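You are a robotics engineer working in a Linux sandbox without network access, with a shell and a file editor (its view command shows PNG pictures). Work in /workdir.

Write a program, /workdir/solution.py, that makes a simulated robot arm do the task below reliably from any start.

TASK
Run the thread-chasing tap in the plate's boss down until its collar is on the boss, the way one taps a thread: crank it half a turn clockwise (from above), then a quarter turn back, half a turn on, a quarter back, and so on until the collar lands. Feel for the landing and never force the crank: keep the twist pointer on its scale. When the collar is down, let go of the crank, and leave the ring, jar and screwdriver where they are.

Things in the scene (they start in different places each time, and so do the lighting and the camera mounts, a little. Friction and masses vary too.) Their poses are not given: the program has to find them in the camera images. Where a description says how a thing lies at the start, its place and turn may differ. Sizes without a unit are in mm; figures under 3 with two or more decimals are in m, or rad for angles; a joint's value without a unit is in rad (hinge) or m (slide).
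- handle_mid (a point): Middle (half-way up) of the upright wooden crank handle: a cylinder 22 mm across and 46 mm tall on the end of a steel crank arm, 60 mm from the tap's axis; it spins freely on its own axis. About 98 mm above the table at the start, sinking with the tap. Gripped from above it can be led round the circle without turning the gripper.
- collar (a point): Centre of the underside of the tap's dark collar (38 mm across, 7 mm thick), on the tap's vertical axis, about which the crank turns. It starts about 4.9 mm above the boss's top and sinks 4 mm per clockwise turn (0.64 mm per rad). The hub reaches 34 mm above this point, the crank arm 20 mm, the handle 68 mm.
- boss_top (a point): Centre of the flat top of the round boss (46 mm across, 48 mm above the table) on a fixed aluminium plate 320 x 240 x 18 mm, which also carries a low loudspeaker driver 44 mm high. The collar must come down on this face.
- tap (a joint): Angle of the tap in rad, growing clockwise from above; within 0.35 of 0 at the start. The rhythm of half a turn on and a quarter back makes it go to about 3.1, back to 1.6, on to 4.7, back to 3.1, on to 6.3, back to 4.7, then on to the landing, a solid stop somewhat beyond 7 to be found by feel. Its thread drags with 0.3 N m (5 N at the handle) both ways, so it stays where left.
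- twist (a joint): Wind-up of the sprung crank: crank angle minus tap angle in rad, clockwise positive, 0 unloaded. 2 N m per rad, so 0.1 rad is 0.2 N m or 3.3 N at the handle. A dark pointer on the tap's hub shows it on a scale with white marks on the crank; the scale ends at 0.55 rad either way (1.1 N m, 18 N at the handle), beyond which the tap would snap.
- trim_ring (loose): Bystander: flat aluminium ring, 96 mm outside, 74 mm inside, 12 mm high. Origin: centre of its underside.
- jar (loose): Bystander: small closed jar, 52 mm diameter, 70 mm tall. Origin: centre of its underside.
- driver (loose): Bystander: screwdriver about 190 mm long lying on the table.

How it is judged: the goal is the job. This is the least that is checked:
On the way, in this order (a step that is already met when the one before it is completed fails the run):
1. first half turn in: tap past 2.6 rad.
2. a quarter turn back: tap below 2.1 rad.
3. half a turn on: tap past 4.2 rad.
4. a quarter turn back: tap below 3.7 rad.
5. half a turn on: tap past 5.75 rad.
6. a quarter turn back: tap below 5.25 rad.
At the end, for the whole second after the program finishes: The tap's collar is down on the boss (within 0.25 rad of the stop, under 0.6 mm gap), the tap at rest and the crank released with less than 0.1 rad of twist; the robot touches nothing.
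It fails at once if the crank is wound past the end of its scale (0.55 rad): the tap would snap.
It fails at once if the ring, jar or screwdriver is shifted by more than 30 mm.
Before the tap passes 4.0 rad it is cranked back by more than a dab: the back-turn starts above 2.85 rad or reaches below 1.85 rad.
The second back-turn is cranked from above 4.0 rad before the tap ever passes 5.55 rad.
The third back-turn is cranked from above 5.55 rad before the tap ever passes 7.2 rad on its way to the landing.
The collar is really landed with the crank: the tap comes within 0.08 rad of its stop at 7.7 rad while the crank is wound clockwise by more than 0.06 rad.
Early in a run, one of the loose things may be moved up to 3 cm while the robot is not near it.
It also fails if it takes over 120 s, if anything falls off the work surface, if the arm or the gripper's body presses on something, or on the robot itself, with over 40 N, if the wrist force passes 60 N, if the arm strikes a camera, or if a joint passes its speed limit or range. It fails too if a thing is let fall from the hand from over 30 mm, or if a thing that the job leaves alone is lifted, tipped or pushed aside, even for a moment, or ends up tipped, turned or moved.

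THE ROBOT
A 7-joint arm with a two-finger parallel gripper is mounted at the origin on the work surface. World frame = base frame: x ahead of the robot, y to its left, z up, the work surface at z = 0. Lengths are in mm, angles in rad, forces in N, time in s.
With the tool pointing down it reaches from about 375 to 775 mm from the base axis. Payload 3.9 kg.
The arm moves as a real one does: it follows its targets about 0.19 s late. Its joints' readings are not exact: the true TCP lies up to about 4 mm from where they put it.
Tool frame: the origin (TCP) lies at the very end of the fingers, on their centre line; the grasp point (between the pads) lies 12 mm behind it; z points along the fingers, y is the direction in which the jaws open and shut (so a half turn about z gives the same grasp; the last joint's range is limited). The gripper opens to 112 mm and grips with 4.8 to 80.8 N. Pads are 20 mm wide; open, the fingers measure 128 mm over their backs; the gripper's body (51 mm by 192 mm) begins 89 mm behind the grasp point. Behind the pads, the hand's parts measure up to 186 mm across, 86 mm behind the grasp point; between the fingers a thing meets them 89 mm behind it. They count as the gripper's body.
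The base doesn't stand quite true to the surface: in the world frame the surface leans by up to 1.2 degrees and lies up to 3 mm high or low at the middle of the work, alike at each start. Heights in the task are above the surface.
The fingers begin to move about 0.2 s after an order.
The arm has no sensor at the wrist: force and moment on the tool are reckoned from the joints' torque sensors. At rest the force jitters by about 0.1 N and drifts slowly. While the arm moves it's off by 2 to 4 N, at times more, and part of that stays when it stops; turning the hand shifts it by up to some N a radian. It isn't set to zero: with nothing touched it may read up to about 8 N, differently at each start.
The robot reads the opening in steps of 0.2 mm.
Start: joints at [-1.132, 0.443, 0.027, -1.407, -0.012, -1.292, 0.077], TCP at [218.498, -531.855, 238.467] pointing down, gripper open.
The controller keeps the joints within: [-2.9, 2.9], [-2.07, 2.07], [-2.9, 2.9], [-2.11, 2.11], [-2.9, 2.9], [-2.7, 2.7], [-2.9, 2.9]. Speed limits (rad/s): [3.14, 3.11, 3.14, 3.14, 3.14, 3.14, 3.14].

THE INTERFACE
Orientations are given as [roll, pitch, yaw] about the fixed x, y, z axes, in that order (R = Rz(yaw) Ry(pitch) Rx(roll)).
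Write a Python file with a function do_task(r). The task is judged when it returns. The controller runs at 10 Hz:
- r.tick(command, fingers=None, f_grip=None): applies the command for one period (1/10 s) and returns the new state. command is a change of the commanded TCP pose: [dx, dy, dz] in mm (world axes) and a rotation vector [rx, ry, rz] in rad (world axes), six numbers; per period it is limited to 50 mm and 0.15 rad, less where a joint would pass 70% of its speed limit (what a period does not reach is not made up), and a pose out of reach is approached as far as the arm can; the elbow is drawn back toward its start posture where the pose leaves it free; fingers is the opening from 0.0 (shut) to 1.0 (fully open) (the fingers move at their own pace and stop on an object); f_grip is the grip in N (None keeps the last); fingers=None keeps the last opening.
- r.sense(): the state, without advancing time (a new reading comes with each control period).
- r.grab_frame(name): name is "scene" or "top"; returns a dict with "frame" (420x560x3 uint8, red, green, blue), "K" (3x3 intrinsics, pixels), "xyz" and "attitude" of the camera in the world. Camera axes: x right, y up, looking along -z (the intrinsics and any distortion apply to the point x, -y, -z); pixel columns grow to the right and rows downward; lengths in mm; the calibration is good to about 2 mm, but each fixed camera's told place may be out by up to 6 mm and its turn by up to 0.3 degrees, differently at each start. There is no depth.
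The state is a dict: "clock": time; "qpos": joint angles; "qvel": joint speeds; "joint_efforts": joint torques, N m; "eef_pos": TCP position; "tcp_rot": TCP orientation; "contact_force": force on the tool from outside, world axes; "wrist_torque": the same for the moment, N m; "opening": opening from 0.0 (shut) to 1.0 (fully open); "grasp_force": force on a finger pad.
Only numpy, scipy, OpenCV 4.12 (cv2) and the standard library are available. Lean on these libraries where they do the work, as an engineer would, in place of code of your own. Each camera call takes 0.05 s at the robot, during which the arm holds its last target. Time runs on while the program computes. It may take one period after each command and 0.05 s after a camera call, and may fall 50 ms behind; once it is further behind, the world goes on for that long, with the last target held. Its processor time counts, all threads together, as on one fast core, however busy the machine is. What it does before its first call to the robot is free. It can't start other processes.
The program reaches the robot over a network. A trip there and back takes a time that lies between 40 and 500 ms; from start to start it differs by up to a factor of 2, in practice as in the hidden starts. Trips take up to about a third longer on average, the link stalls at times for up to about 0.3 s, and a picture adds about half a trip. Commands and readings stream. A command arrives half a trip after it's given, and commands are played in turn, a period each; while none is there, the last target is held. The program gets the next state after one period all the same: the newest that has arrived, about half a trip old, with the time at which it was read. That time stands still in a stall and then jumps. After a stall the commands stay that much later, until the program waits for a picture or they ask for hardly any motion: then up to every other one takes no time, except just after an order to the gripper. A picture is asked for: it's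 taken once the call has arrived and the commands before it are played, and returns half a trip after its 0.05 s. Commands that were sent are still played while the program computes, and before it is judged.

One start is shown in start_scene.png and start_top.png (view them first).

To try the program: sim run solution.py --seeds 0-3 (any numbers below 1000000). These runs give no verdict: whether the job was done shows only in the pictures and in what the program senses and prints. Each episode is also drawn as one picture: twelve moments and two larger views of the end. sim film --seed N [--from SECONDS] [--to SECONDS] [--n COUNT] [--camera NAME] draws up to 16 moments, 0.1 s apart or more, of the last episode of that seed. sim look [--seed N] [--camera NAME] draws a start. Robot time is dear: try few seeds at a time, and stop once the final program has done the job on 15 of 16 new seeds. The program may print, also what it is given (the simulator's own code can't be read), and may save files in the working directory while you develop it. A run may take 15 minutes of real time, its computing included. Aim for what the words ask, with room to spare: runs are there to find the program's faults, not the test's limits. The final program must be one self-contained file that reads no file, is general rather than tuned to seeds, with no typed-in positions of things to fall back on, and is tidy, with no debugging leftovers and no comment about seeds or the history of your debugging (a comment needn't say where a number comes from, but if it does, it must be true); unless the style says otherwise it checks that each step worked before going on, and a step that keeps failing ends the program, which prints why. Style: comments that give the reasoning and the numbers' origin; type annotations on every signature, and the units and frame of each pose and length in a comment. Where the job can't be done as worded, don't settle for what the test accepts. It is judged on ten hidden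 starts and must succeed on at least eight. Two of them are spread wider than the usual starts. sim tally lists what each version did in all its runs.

View /workdir/start_scene.png

View /workdir/start_top.png

```bash
cd /workdir; ls -la; sim --help; sim run --help; nproc; python3 -V
```

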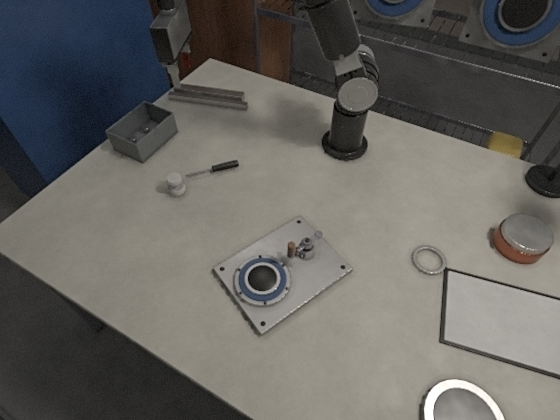

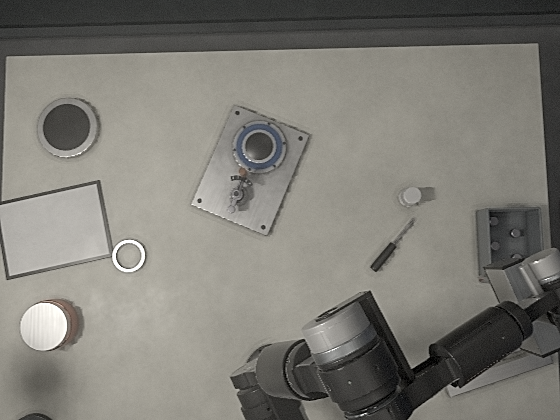

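```text
total 620
drwxr-xr-x  3 agent agent   4096 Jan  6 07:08 .
drwxr-xr-x 23 root  root    4096 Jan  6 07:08 ..
drwxr-xr-x  2 agent agent   4096 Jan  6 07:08 pics
-rw-r--r--  1 agent agent 302341 Jan  1  1970 start_scene.png
-rw-r--r--  1 agent agent 319263 Jan  1  1970 start_top.png
usage: sim [-h] {run,look,film,tally} ...

positional arguments:
  {run,look,film,tally}

options:
  -h, --help            show this help message and exit
usage: sim run [-h] [--seeds SEEDS] [--film] program

positional arguments:
  program

options:
  -h, --help     show this help message and exit
  --seeds SEEDS
  --film
4
Python 3.13.15
```

```bash
cd /workdir; sim look --help; sim film --help; python3 -c "
import cv2,numpy as np
a=cv2.imread('start_scene.png')[205:295,250:350];b=cv2.imread('start_top.png')[140:230,190:290]
cv2.imwrite('z.png',np.hstack([cv2.resize(x,None,fx=8,fy=8,interpolation=cv2.INTER_CUBIC) for x in (a,b)]))"
cat > cap.py <<'E'
import numpy as np, pickle, time, os
def do_task(r):
    s=r.sense(); print(s)
    d={'s':s}
    for n in ('top','scene'):
        d[n]=[r.grab_frame(n) for _ in range(3)]
        print({k:v for k,v in d[n][0].items() if k!='frame'}, r.sense()['clock'])
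    k=len(os.listdir('data'))
    pickle.dump(d,open('data/c%d_%d.pkl'%(k,int(abs(d['top'][0]['xyz'][0])*1000)%100000),'wb'))
E
mkdir -p data; sim run cap.py --seeds 0-1; ls data pics
```

View /workdir/z.png

```text
usage: sim look [-h] [--seed SEED] [--camera CAMERA]

options:
  -h, --help       show this help message and exit
  --seed SEED
  --camera CAMERA
usage: sim film [-h] [--seed SEED] [--from START] [--to STOP] [--n N]
                [--camera CAMERA]

options:
  -h, --help       show this help message and exit
  --seed SEED
  --from START
  --to STOP
  --n N
  --camera CAMERA
seed 0: ran (5.0 s)
  peaks (forces smoothed over 0.04 s; joint_speed as a share of its limit): {'wrist_N': 0.02, 'joint_speed': 0.0}
  printed:
    {'clock': 0.0, 'qpos': array([-1.13211023,  0.4435181 ,  0.02752916, -1.40801834, -0.01209737,
           -1.29164197,  0.07703597]), 'qvel': array([-0.00329222, -0.00135762, -0.00296363,  0.00035333,  0.00109895,
            0.00420116,  0.00043381]), 'joint_efforts': array([ -1.64288606, -42.74616757,  -2.90365813,  14.09666313,
            -1.42926799,   0.1687252 ,   0.081816  ]), 'eef_pos': array([ 218.42974221, -531.49215816,  237.83511427]), 'tcp_rot': array([-3.14151462e+00,  1.42903436e-03, -1.18092921e+00]), 'contact_force': array([ 1.84273916,  1.50369579, -2.38868166]), 'wrist_torque': array([ 0.24236241, -0.20198196,  0.05909606]), 'grasp_force': 0.0, 'opening': 1.0000089206066012}
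    {'K': array([[512.17269905,   0.        , 283.14393892],
           [  0.        , 512.17269905, 209.58241034],
           [  0.        ,   0.        ,   1.        ]]), 'xyz': array([ 323.10167546,  -46.08187802, 1469.10442918]), 'attitude': array([ 0.11584197, -0.00390974, -1.5781672 ])} 1.6833
    {'K': array([[376.89818346,   0.        , 273.17328115],
           [  0.        , 376.89818346, 213.83024123],
           [  0.        ,   0.        ,   1.        ]]), 'xyz': array([1023.64253287,  319.19031188, 1003.61474345]), 'attitude': array([6.18453055e-01, 7.40621163e-04, 2.14013290e+00])} 3.5167
seed 1: ran (4.47 s)
  peaks (forces smoothed over 0.04 s; joint_speed as a share of its limit): {'wrist_N': 0.02, 'joint_speed': 0.0}
  printed:
    {'clock': 0.0, 'qpos': array([-1.13208729,  0.44353912,  0.02749717, -1.40804117, -0.0120909 ,
           -1.29158131,  0.07699063]), 'qvel': array([-0.00281686, -0.00015035,  0.00323847,  0.00316559,  0.00150701,
            0.00173362,  0.00136514]), 'joint_efforts': array([ 5.90640328e-01, -4.21055668e+01, -1.16357619e+00,  1.25877785e+01,
           -4.98418791e-01, -3.76134582e-01, -2.99810107e-02]), 'eef_pos': array([ 218.43173816, -531.49952885,  237.81568592]), 'tcp_rot': array([-3.14152009e+00,  1.41211467e-03, -1.18089137e+00]), 'contact_force': array([-0.3391367 , -2.88661806, -0.65515998]), 'wrist_torque': array([-0.016799  ,  0.00584211, -0.04638321]), 'grasp_force': 0.0, 'opening': 1.0000089206066012}
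    {'K': array([[512.17269905,   0.        , 283.14393892],
           [  0.        , 512.17269905, 209.58241034],
           [  0.        ,   0.        ,   1.        ]]), 'xyz': array([ 305.36554307,  -35.45301775, 1489.94177037]), 'attitude': array([ 1.23386165e-01,  1.33670268e-03, -1.59084618e+00])} 1.4333
    {'K': array([[376.89818346,   0.        , 273.17328115],
           [  0.        , 376.89818346, 213.83024123],
           [  0.        ,   0.        ,   1.        ]]), 'xyz': array([1026.85698596,  297.67351307,  965.33087135]), 'attitude': array([6.23228163e-01, 2.01210138e-03, 2.09843684e+00])} 3.0083
2 run
data:
c0_5365.pkl
c1_23101.pkl

pics:
```

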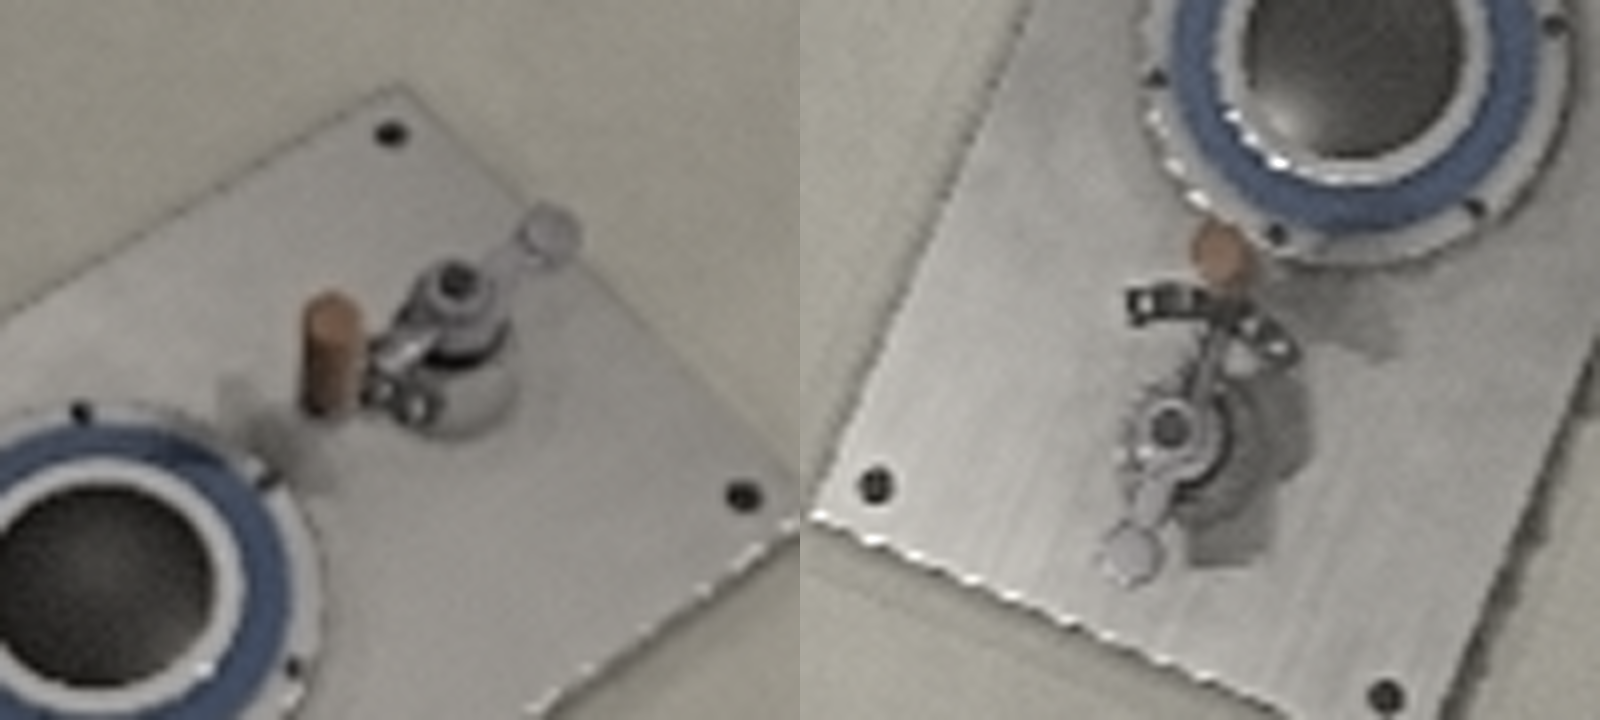

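```bash
cd /workdir; rm data/c0*.x 2>/dev/null; sed -i 's/range(3)/range(2)/; s/; print(s)//; /print({k/d' cap.py; sim run cap.py --seeds 2-11 | grep seed; ls data pics; sim look --seed 2; python3 -c "
import cv2,numpy as np,pickle,glob
fs=sorted(glob.glob('data/*.pkl'))
for n in ('top','scene'):
  im=[pickle.load(open(f,'rb'))[n][0]['frame'][...,::-1] for f in fs]
  cv2.imwrite(n+'_all.png',np.vstack([np.hstack(im[i:i+4]) for i in (0,4,8)]))"
```

View /workdir/top_all.png

View /workdir/scene_all.png

```text
seed 2: ran (2.94 s)
seed 3: ran (3.99 s)
seed 4: ran (3.5 s)
seed 5: ran (3.94 s)
seed 6: ran (3.13 s)
seed 7: ran (3.63 s)
seed 8: ran (3.63 s)
seed 9: ran (2.93 s)
seed 10: ran (3.44 s)
seed 11: ran (3.4 s)
data:
c0_5365.pkl
c10_42056.pkl
c11_12210.pkl
c1_23101.pkl
c2_16736.pkl
c3_15416.pkl
c4_6384.pkl
c5_29754.pkl
c6_42554.pkl
c7_15679.pkl
c8_2337.pkl
c9_37361.pkl

pics:
picture: /workdir/pics/look_1.png
```

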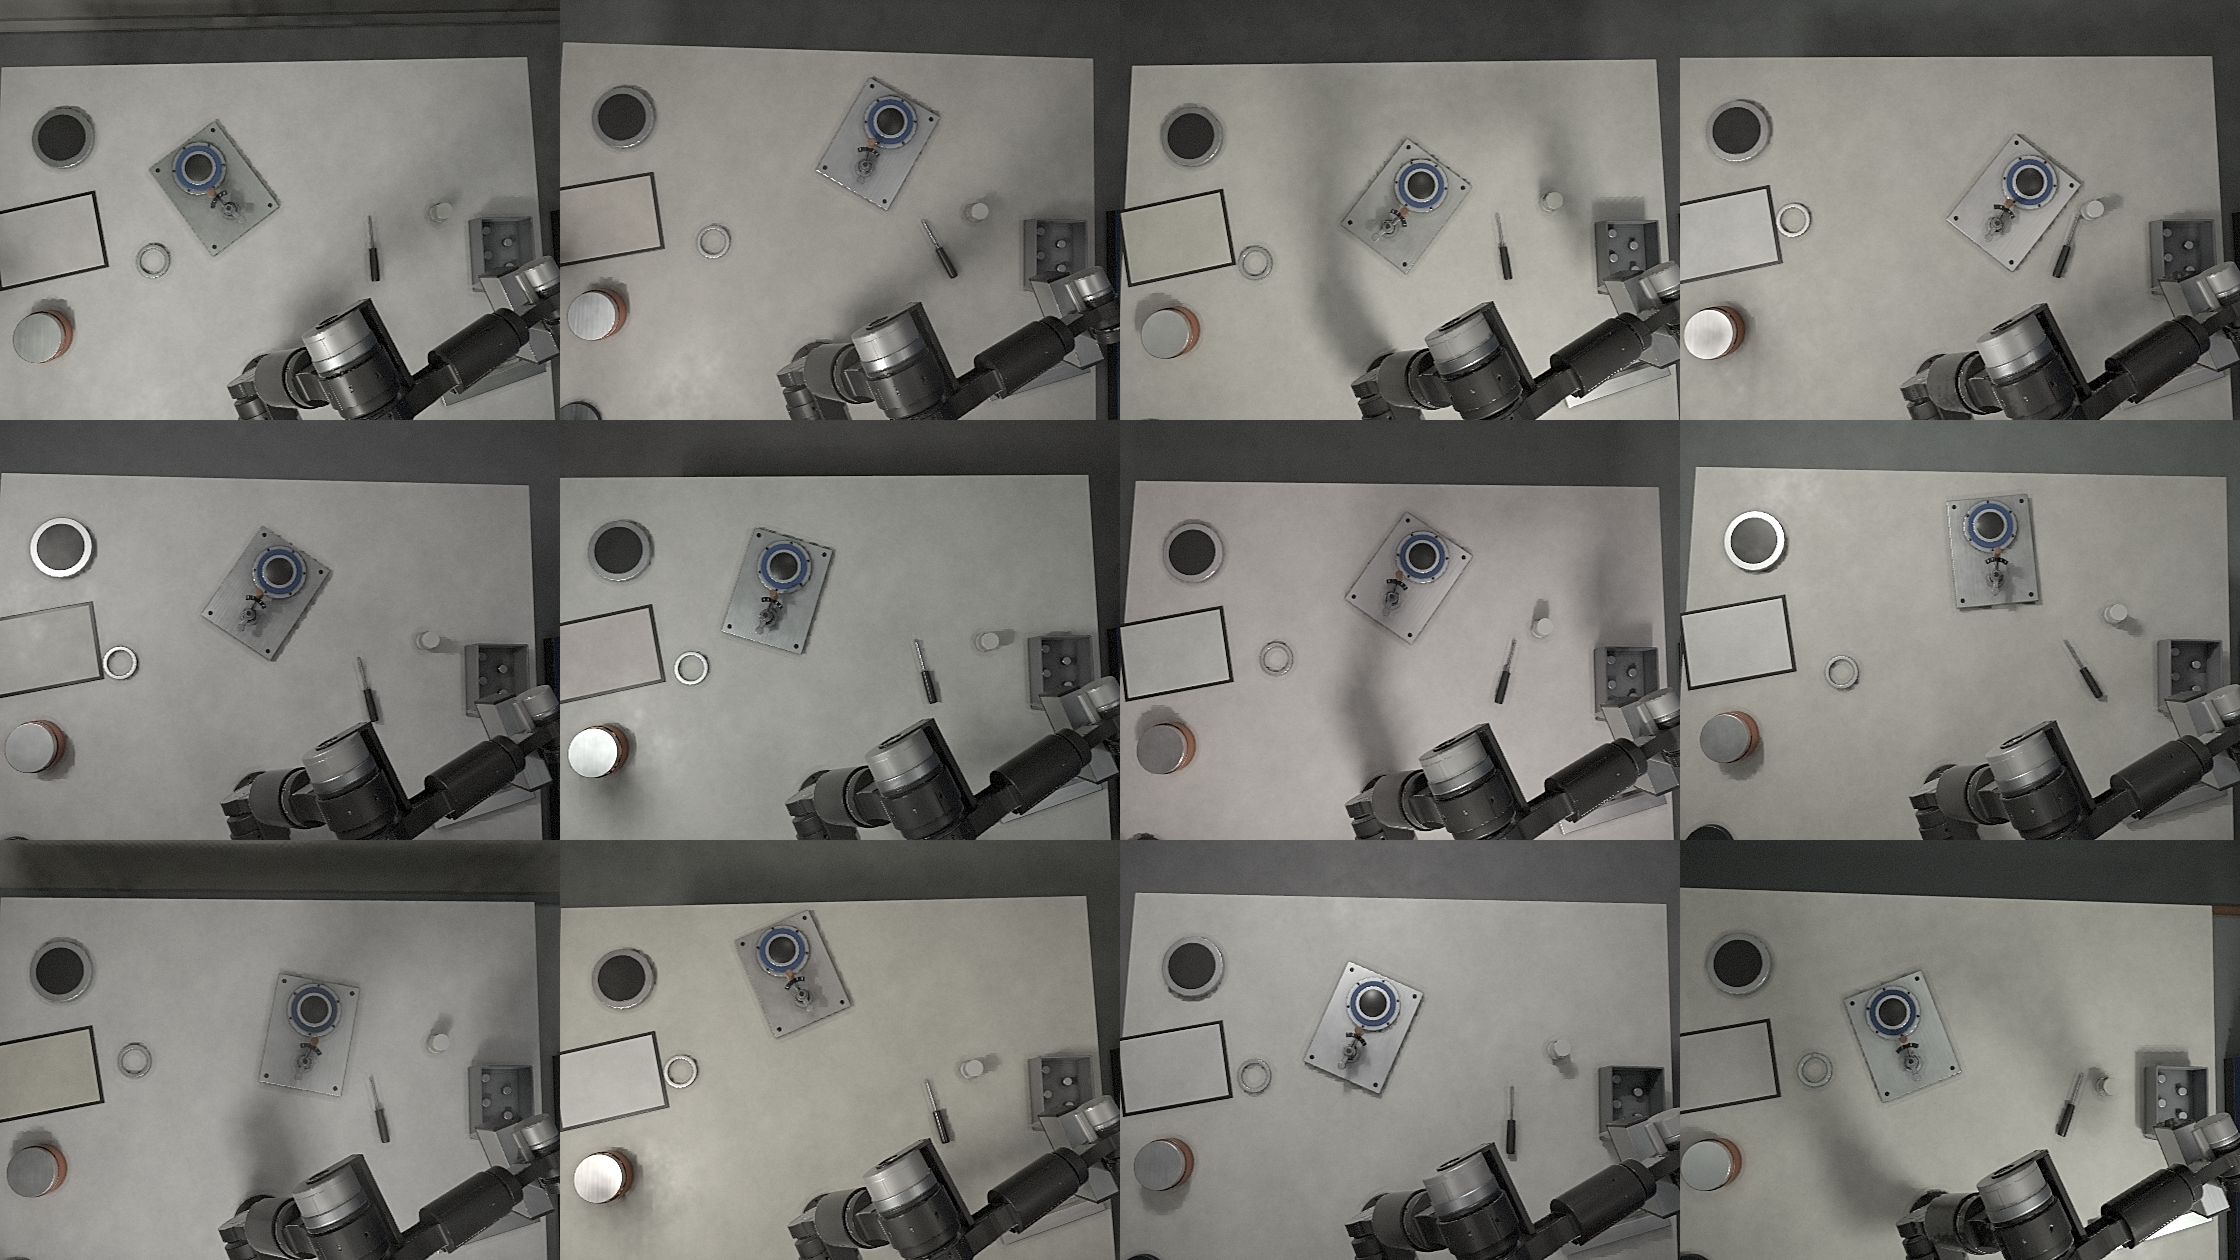

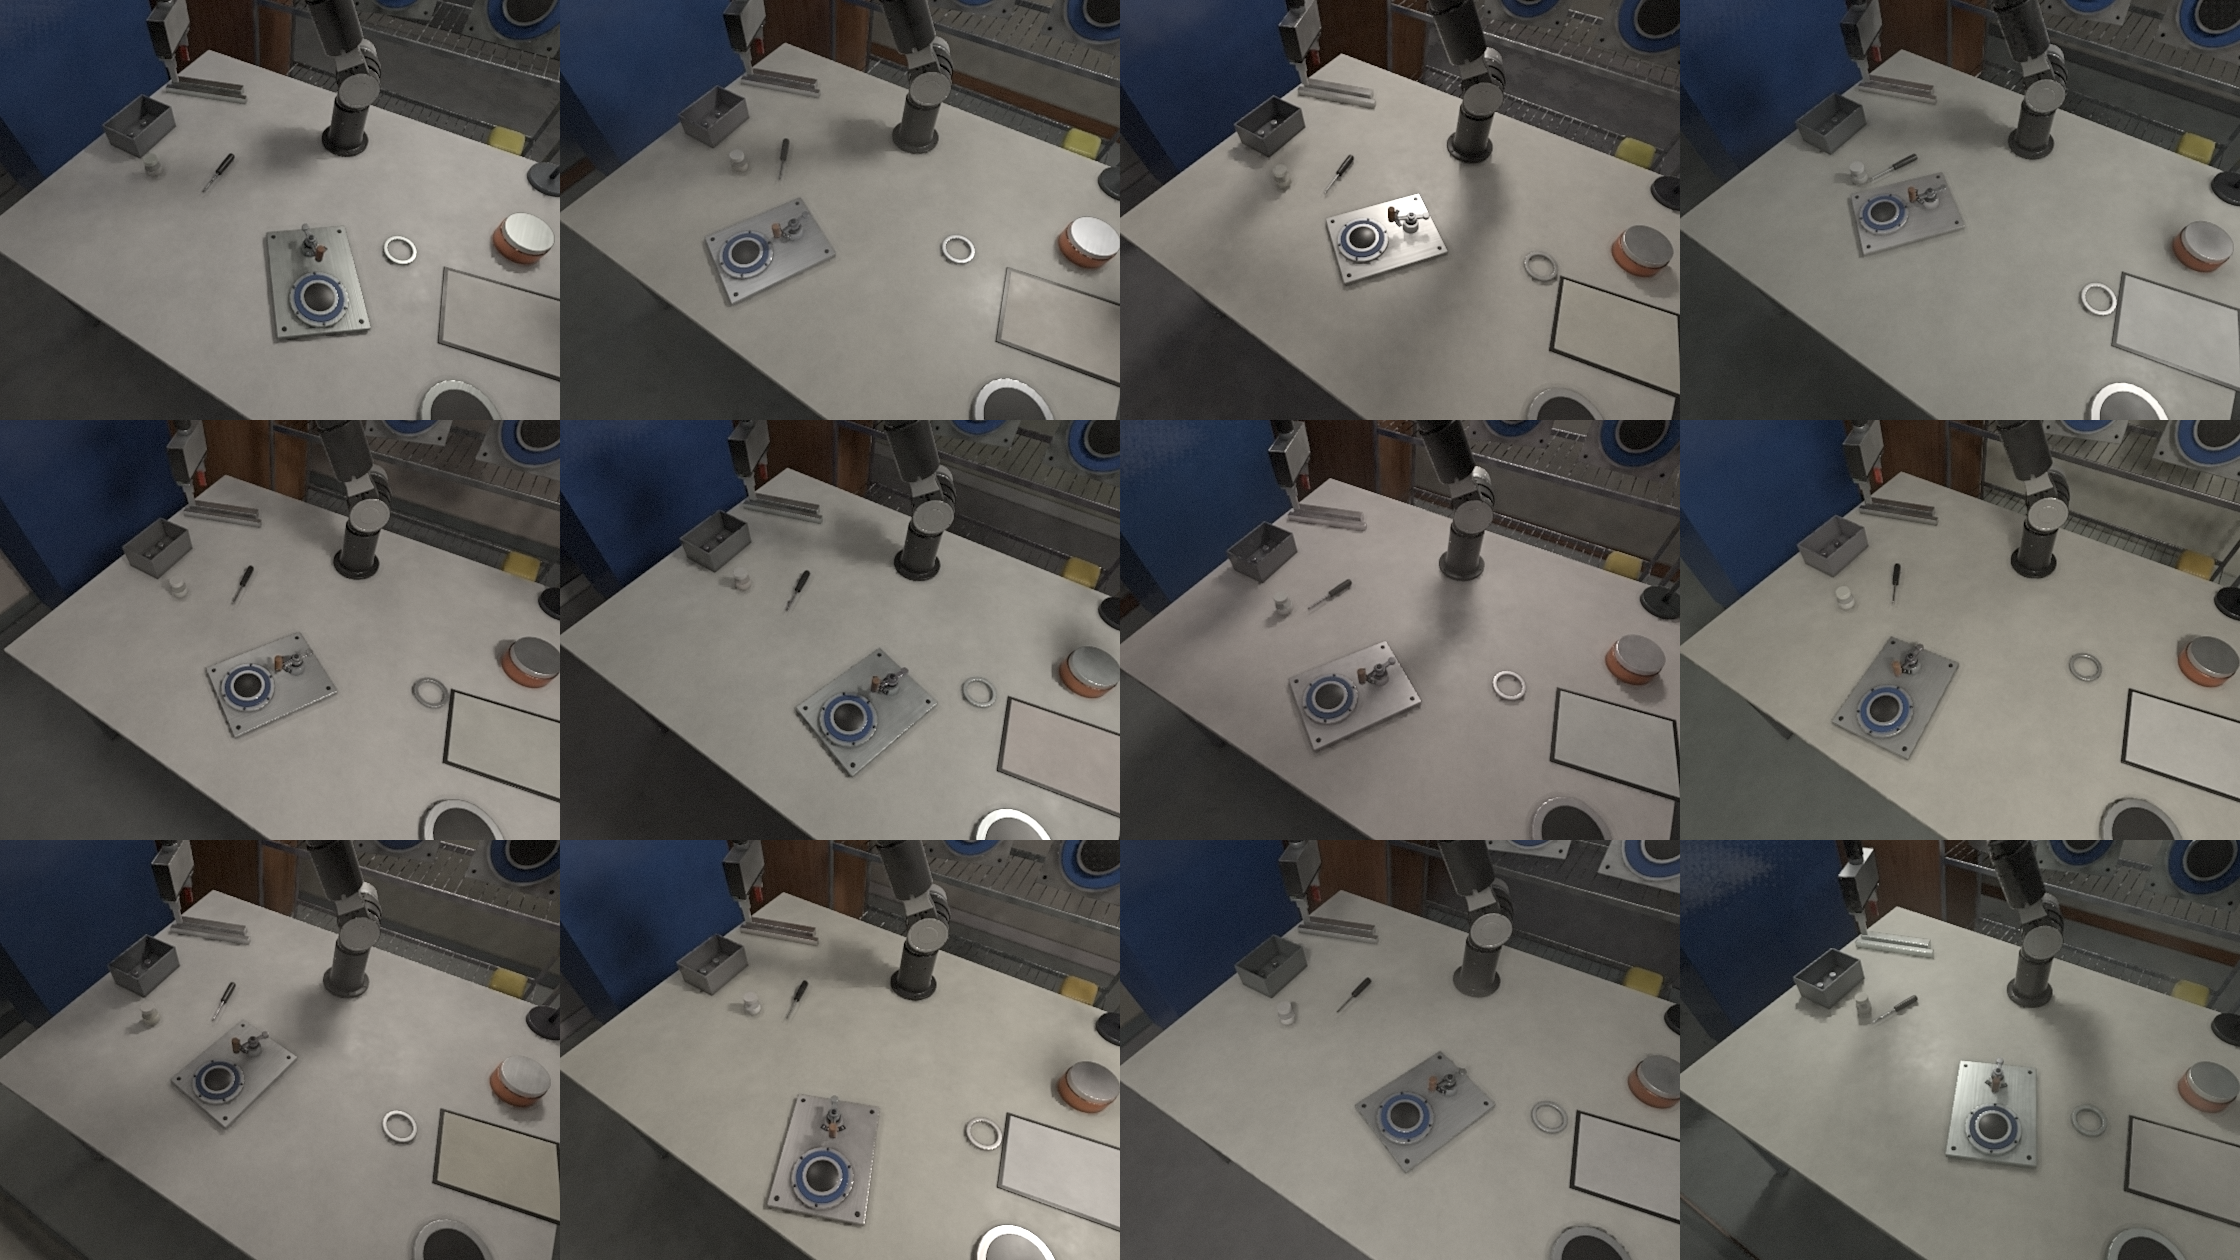

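```bash
cd /workdir; cat > v.py <<'E'
import cv2,numpy as np,pickle,glob
from scipy.spatial.transform import Rotation as Ro
from scipy.optimize import least_squares
def P(v):
    R=Ro.from_euler('xyz',v['attitude']).as_matrix()
    return v['K']@np.diag([1,-1,-1])@np.c_[R.T,-R.T@v['xyz']]
def ortho(v,img,z,c,half,res,yaw=0):
    n=int(2*half/res)+1; cs,sn=np.cos(yaw),np.sin(yaw)
    R=np.array([[cs,-sn],[sn,cs]]); o=c-R@[half,half]
    A=np.zeros((4,3));A[:2,:2]=R*res;A[:2,2]=o;A[2,2]=z;A[3,2]=1
    return cv2.warpPerspective(img,P(v)@A,(n,n),flags=cv2.INTER_CUBIC|cv2.WARP_INVERSE_MAP),A
def load():
    fs=sorted(glob.glob('data/*.pkl'),key=lambda f:int(f[6:].split('_')[0]))
    for f in fs:
        d=pickle.load(open(f,'rb'));o={}
        for n in('top','scene'):
            v=dict(d[n][0]);v['frame']=np.mean([x['frame'] for x in d[n][:2]],0).astype('f4');o[n]=v
        yield o
if __name__=='__main__':
  rows=[]
  for d in load():
    out=[]
    for n in('top','scene'):
        v=d[n];f=v['frame'];b=(f[...,2]-f[...,0])/(f.sum(2)+30)
        o,A=ortho(v,b,40,np.array([600,0.]),400,2)
        y,x=np.mgrid[-40:41,-40:41]*2;r=np.hypot(x,y);T=((r>45)&(r<60)).astype('f4')
        m=cv2.matchTemplate(o,T,cv2.TM_CCOEFF_NORMED);_,s,_,l=cv2.minMaxLoc(m)
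        c=(A@[l[0]+40,l[1]+40,1])[:2]
        g,A=ortho(v,f.mean(2),18,c,320,1)
        dk=cv2.GaussianBlur(g,None if 0 else (0,0),8)-cv2.GaussianBlur(g,(0,0),3)
        print(n,c,round(s,2),end=' ')
        out.append(ortho(v,f,18,c,300,1)[0])
    print();rows.append(np.vstack(out))
  cv2.imwrite('z.png',np.hstack(rows[:3])[...,::-1].clip(0,255))
E
python3 v.py
```

View /workdir/z.png

```text
top [612. 206.] 0.65 scene [624. 196.] 0.69 
top [ 568. -240.] 0.63 scene [ 558. -240.] 0.64 
top [664. -38.] 0.6 scene [660. -28.] 0.68 
top [664. 118.] 0.64 scene [668. 118.] 0.65 
top [706. -86.] 0.64 scene [712. -84.] 0.65 
top [776. -98.] 0.63 scene [778. -90.] 0.66 
top [ 610. -142.] 0.64 scene [ 618. -138.] 0.66 
top [796. 126.] 0.64 scene [788. 130.] 0.67 
top [616.  62.] 0.63 scene [616.  68.] 0.67 
top [588. 144.] 0.62 scene [598. 148.] 0.67 
top [ 726. -186.] 0.63 scene [ 730. -178.] 0.65 
top [554. -82.] 0.64 scene [566. -84.] 0.66 
[ WARN:0@0.947] global loadsave.cpp:1063 imwrite_ Unsupported depth image for selected encoder is fallbacked to CV_8U.
```

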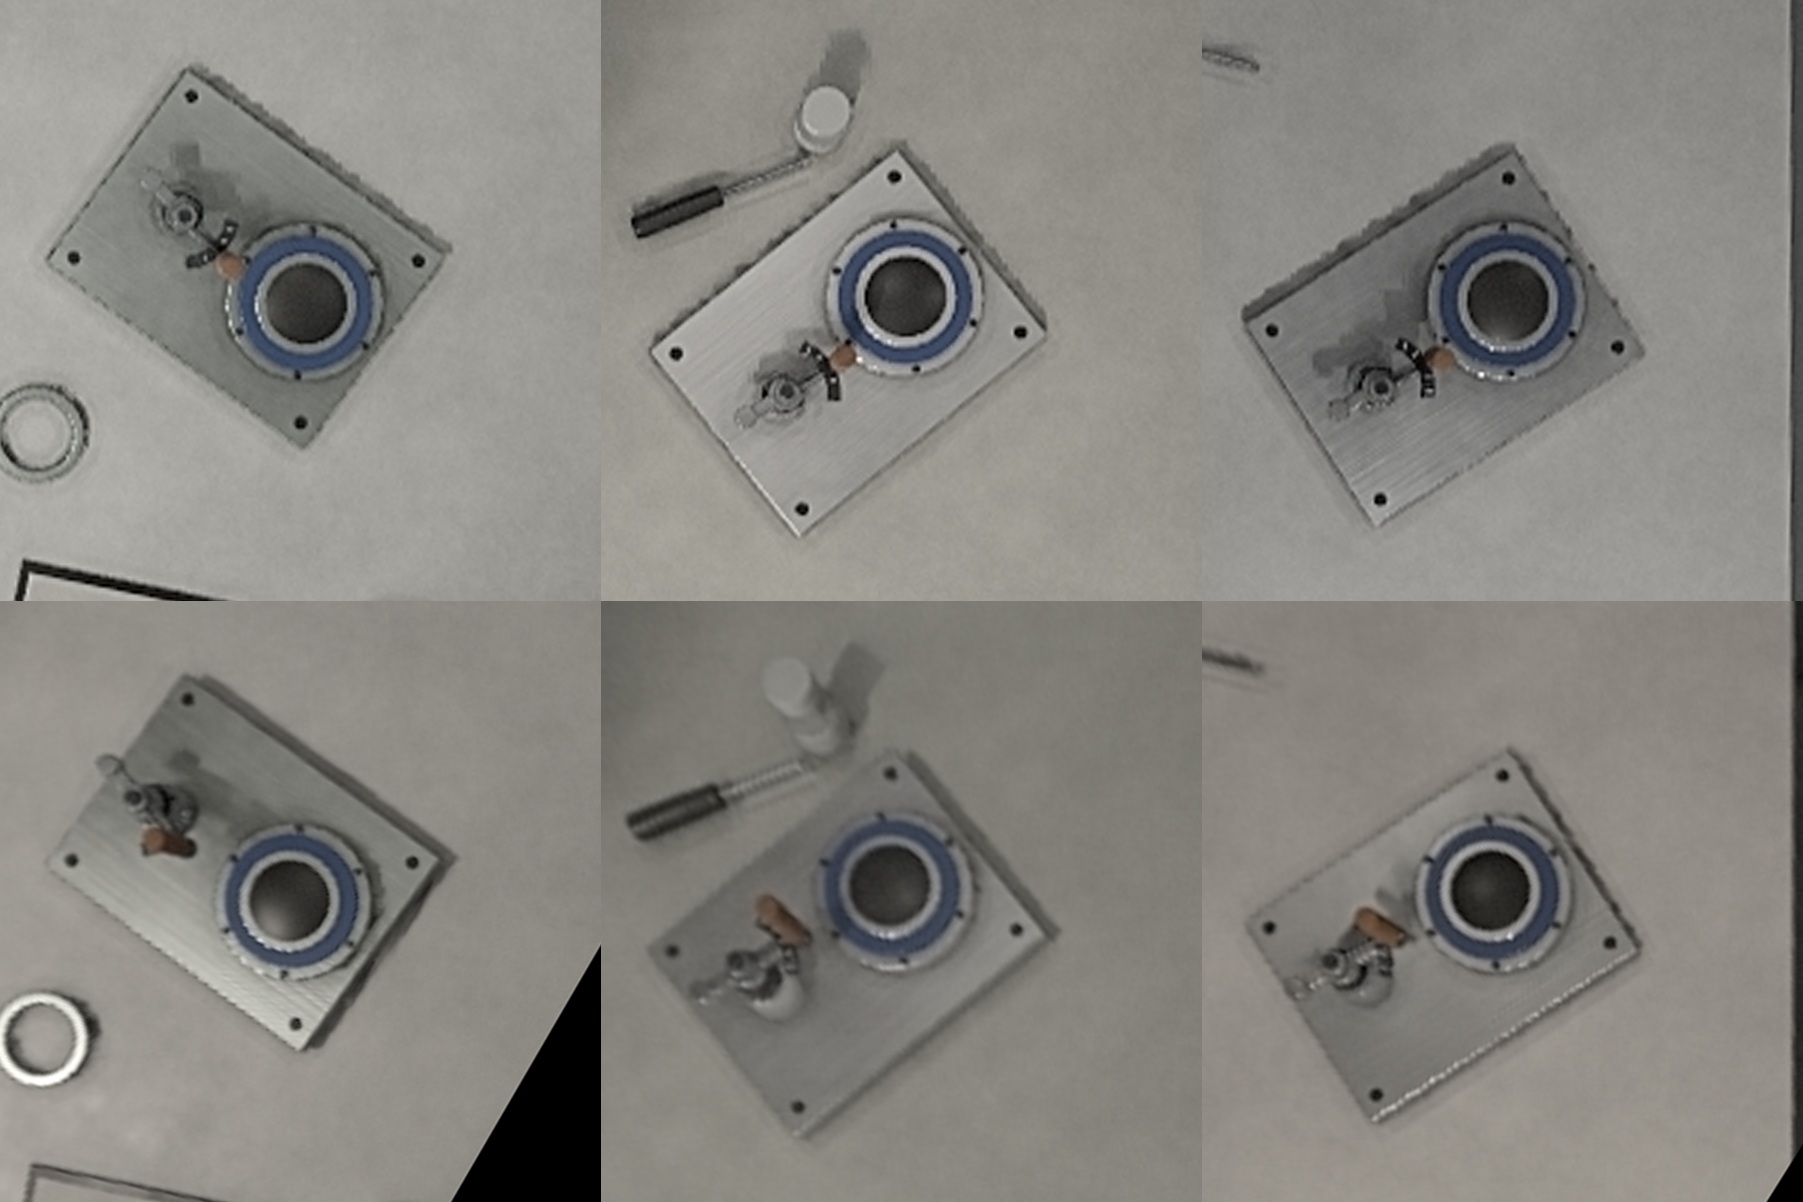

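```bash
cd /workdir; cat > v2.py <<'E'
from v import *
from scipy.ndimage import map_coordinates as mc
def rot(a):return np.array([[np.cos(a),-np.sin(a)],[np.sin(a),np.cos(a)]])
S=np.array([[140,100],[140,-100],[-140,-100],[-140,100.]])
ims=[];av={'top':0,'scene':0}
for d in load():
    out=[]
    for n in('top','scene'):
        v=d[n];f=v['frame'];b=(f[...,2]-f[...,0])/(f.sum(2)+30)
        o,A=ortho(v,b,35,np.array([600,0.]),400,2)
        y,x=np.mgrid[-40:41,-40:41]*2;r=np.hypot(x,y);T=((r>50)&(r<66)).astype('f4')
        m=cv2.matchTemplate(o,T,cv2.TM_CCOEFF_NORMED);_,s,_,l=cv2.minMaxLoc(m)
        c=(A@[l[0]+40,l[1]+40,1])[:2]
        g,A=ortho(v,np.log(f.mean(2)+5),19,c,280,1)
        dk=cv2.GaussianBlur(g,(0,0),8)-cv2.GaussianBlur(g,(0,0),3)
        dm=cv2.dilate(dk,np.ones((13,13)))
        a=np.arange(-np.pi,np.pi,.01)
        sc=[np.sort(mc(dm,((S-[72,0])@rot(t).T+280).T[::-1],order=1))[:2].sum() for t in a]
        t=a[np.argmax(sc)];pts=[]
        for p in ((S-[72,0])@rot(t).T+280).astype(int):
            w=dk[p[1]-12:p[1]+13,p[0]-12:p[0]+13];l=cv2.minMaxLoc(w)[3];p=p+l-12
            w=np.maximum(dk[p[1]-6:p[1]+7,p[0]-6:p[0]+7]-.5*w.max(),0);M=cv2.moments(w)
            pts.append(p-6+[M['m10']/M['m00'],M['m01']/M['m00']]-280+c)
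        pts=np.array(pts);ce=pts.mean(0)
        e=least_squares(lambda t:((pts-ce)-S@rot(t[0]).T).ravel(),[t]);t=e.x[0]
        loc=(pts-ce)@rot(t)
        o,A=ortho(v,f,87,ce,150,.5,t);av[n]=av[n]+o/12
        print(n,ce.round(1),round(t,3),abs(loc).mean(0).round(1),((c-ce)@rot(t)).round(1),round(s,2),round(max(sc),2),end=' | ')
        out.append(ortho(v,f,121 if n=='top' else 98,ce+rot(t)@[-40,0],60,.4,t)[0])
    print();ims.append(np.vstack(out))
cv2.imwrite('z.png',np.vstack([np.hstack(ims[:6]),np.hstack(ims[6:])])[...,::-1].clip(0,255).astype('u1'))
cv2.imwrite('z2.png',np.hstack(list(av.values()))[...,::-1].clip(0,255).astype('u1'))
for n in av:
    g=cv2.GaussianBlur(av[n].mean(2),(0,0),4)[280:320,130:180];l=cv2.minMaxLoc(g)[2];print((l[0]+130)/2-150,(l[1]+280)/2-150)
E
python3 v2.py
```

View /workdir/z.png

View /workdir/z2.png

```text
top [557.3 165.6] 0.63 [140.1  99.9] [69.6 -0.7] 0.91 1.81 | scene [566.3 156.3] 0.627 [138.5  99.2] [69.6  1. ] 0.91 1.35 | 
top [ 514.6 -197.2] -0.679 [140.5 100.1] [69.7 -1.3] 0.9 2.36 | scene [ 501.8 -200.4] -0.681 [140.5 100.2] [69.5  0.3] 0.9 0.97 | 
top [605.5   0.7] -0.571 [141.  100.3] [70.2 -0.9] 0.88 2.03 | scene [597.9   6.3] -0.574 [139.2  99.1] [69.5 -0.6] 0.89 1.58 | 
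top [598.8 139.6] -0.302 [139.9 100.1] [70.6 -0.7] 0.91 2.15 | scene [598.8 137.3] -0.299 [139.7 100. ] [69.9  1.4] 0.91 1.51 | 
top [649.9 -46.4] -0.592 [140.1  99.9] [70.3 -0.4] 0.91 2.63 | scene [650.7 -46.7] -0.587 [140.4 100.2] [69.5 -1. ] 0.91 1.29 | 
top [ 707.2 -106.7] 0.115 [140.6 100.5] [71.3  0.5] 0.91 1.94 | scene [ 707.1 -102.1] 0.113 [139.3 100.2] [69.4  0.2] 0.92 1.34 | 
top [ 540.4 -130.9] -0.172 [140.4 100.1] [70.5  0.9] 0.93 1.36 | scene [ 546.2 -128. ] -0.176 [139.4 100.2] [68.8  0.1] 0.89 1.28 | 
top [733.3 100.1] 0.388 [140.4 100.1] [69.7 -0.5] 0.9 2.07 | scene [722.2 102. ] 0.387 [139.5 100. ] [68.9 -0. ] 0.93 1.41 | 
top [552.2  89.1] -0.379 [139.9 100.1] [71.2 -0.9] 0.92 2.28 | scene [548.8  92.6] -0.388 [139.7  99.9] [70.4  0.1] 0.92 1.04 | 
top [524.6 117.3] 0.401 [140.4 100.1] [70.7 -0.9] 0.92 2.39 | scene [531.1 118.1] 0.4 [138.5  99.6] [68.8  1.2] 0.9 1.14 | 
top [ 664.8 -152.5] -0.494 [140.3 100. ] [69.7 -0.5] 0.91 1.62 | scene [ 667.2 -149.2] -0.497 [140.   99.7] [69.1  0.1] 0.91 0.89 | 
top [500.4 -39.6] -0.658 [140.2  99.8] [69.9  0.4] 0.91 2.03 | scene [505.5 -42.8] -0.659 [139.8  99.6] [69.5 -0.7] 0.85 1.25 | 
-85.0 0.5
-84.0 0.5
```

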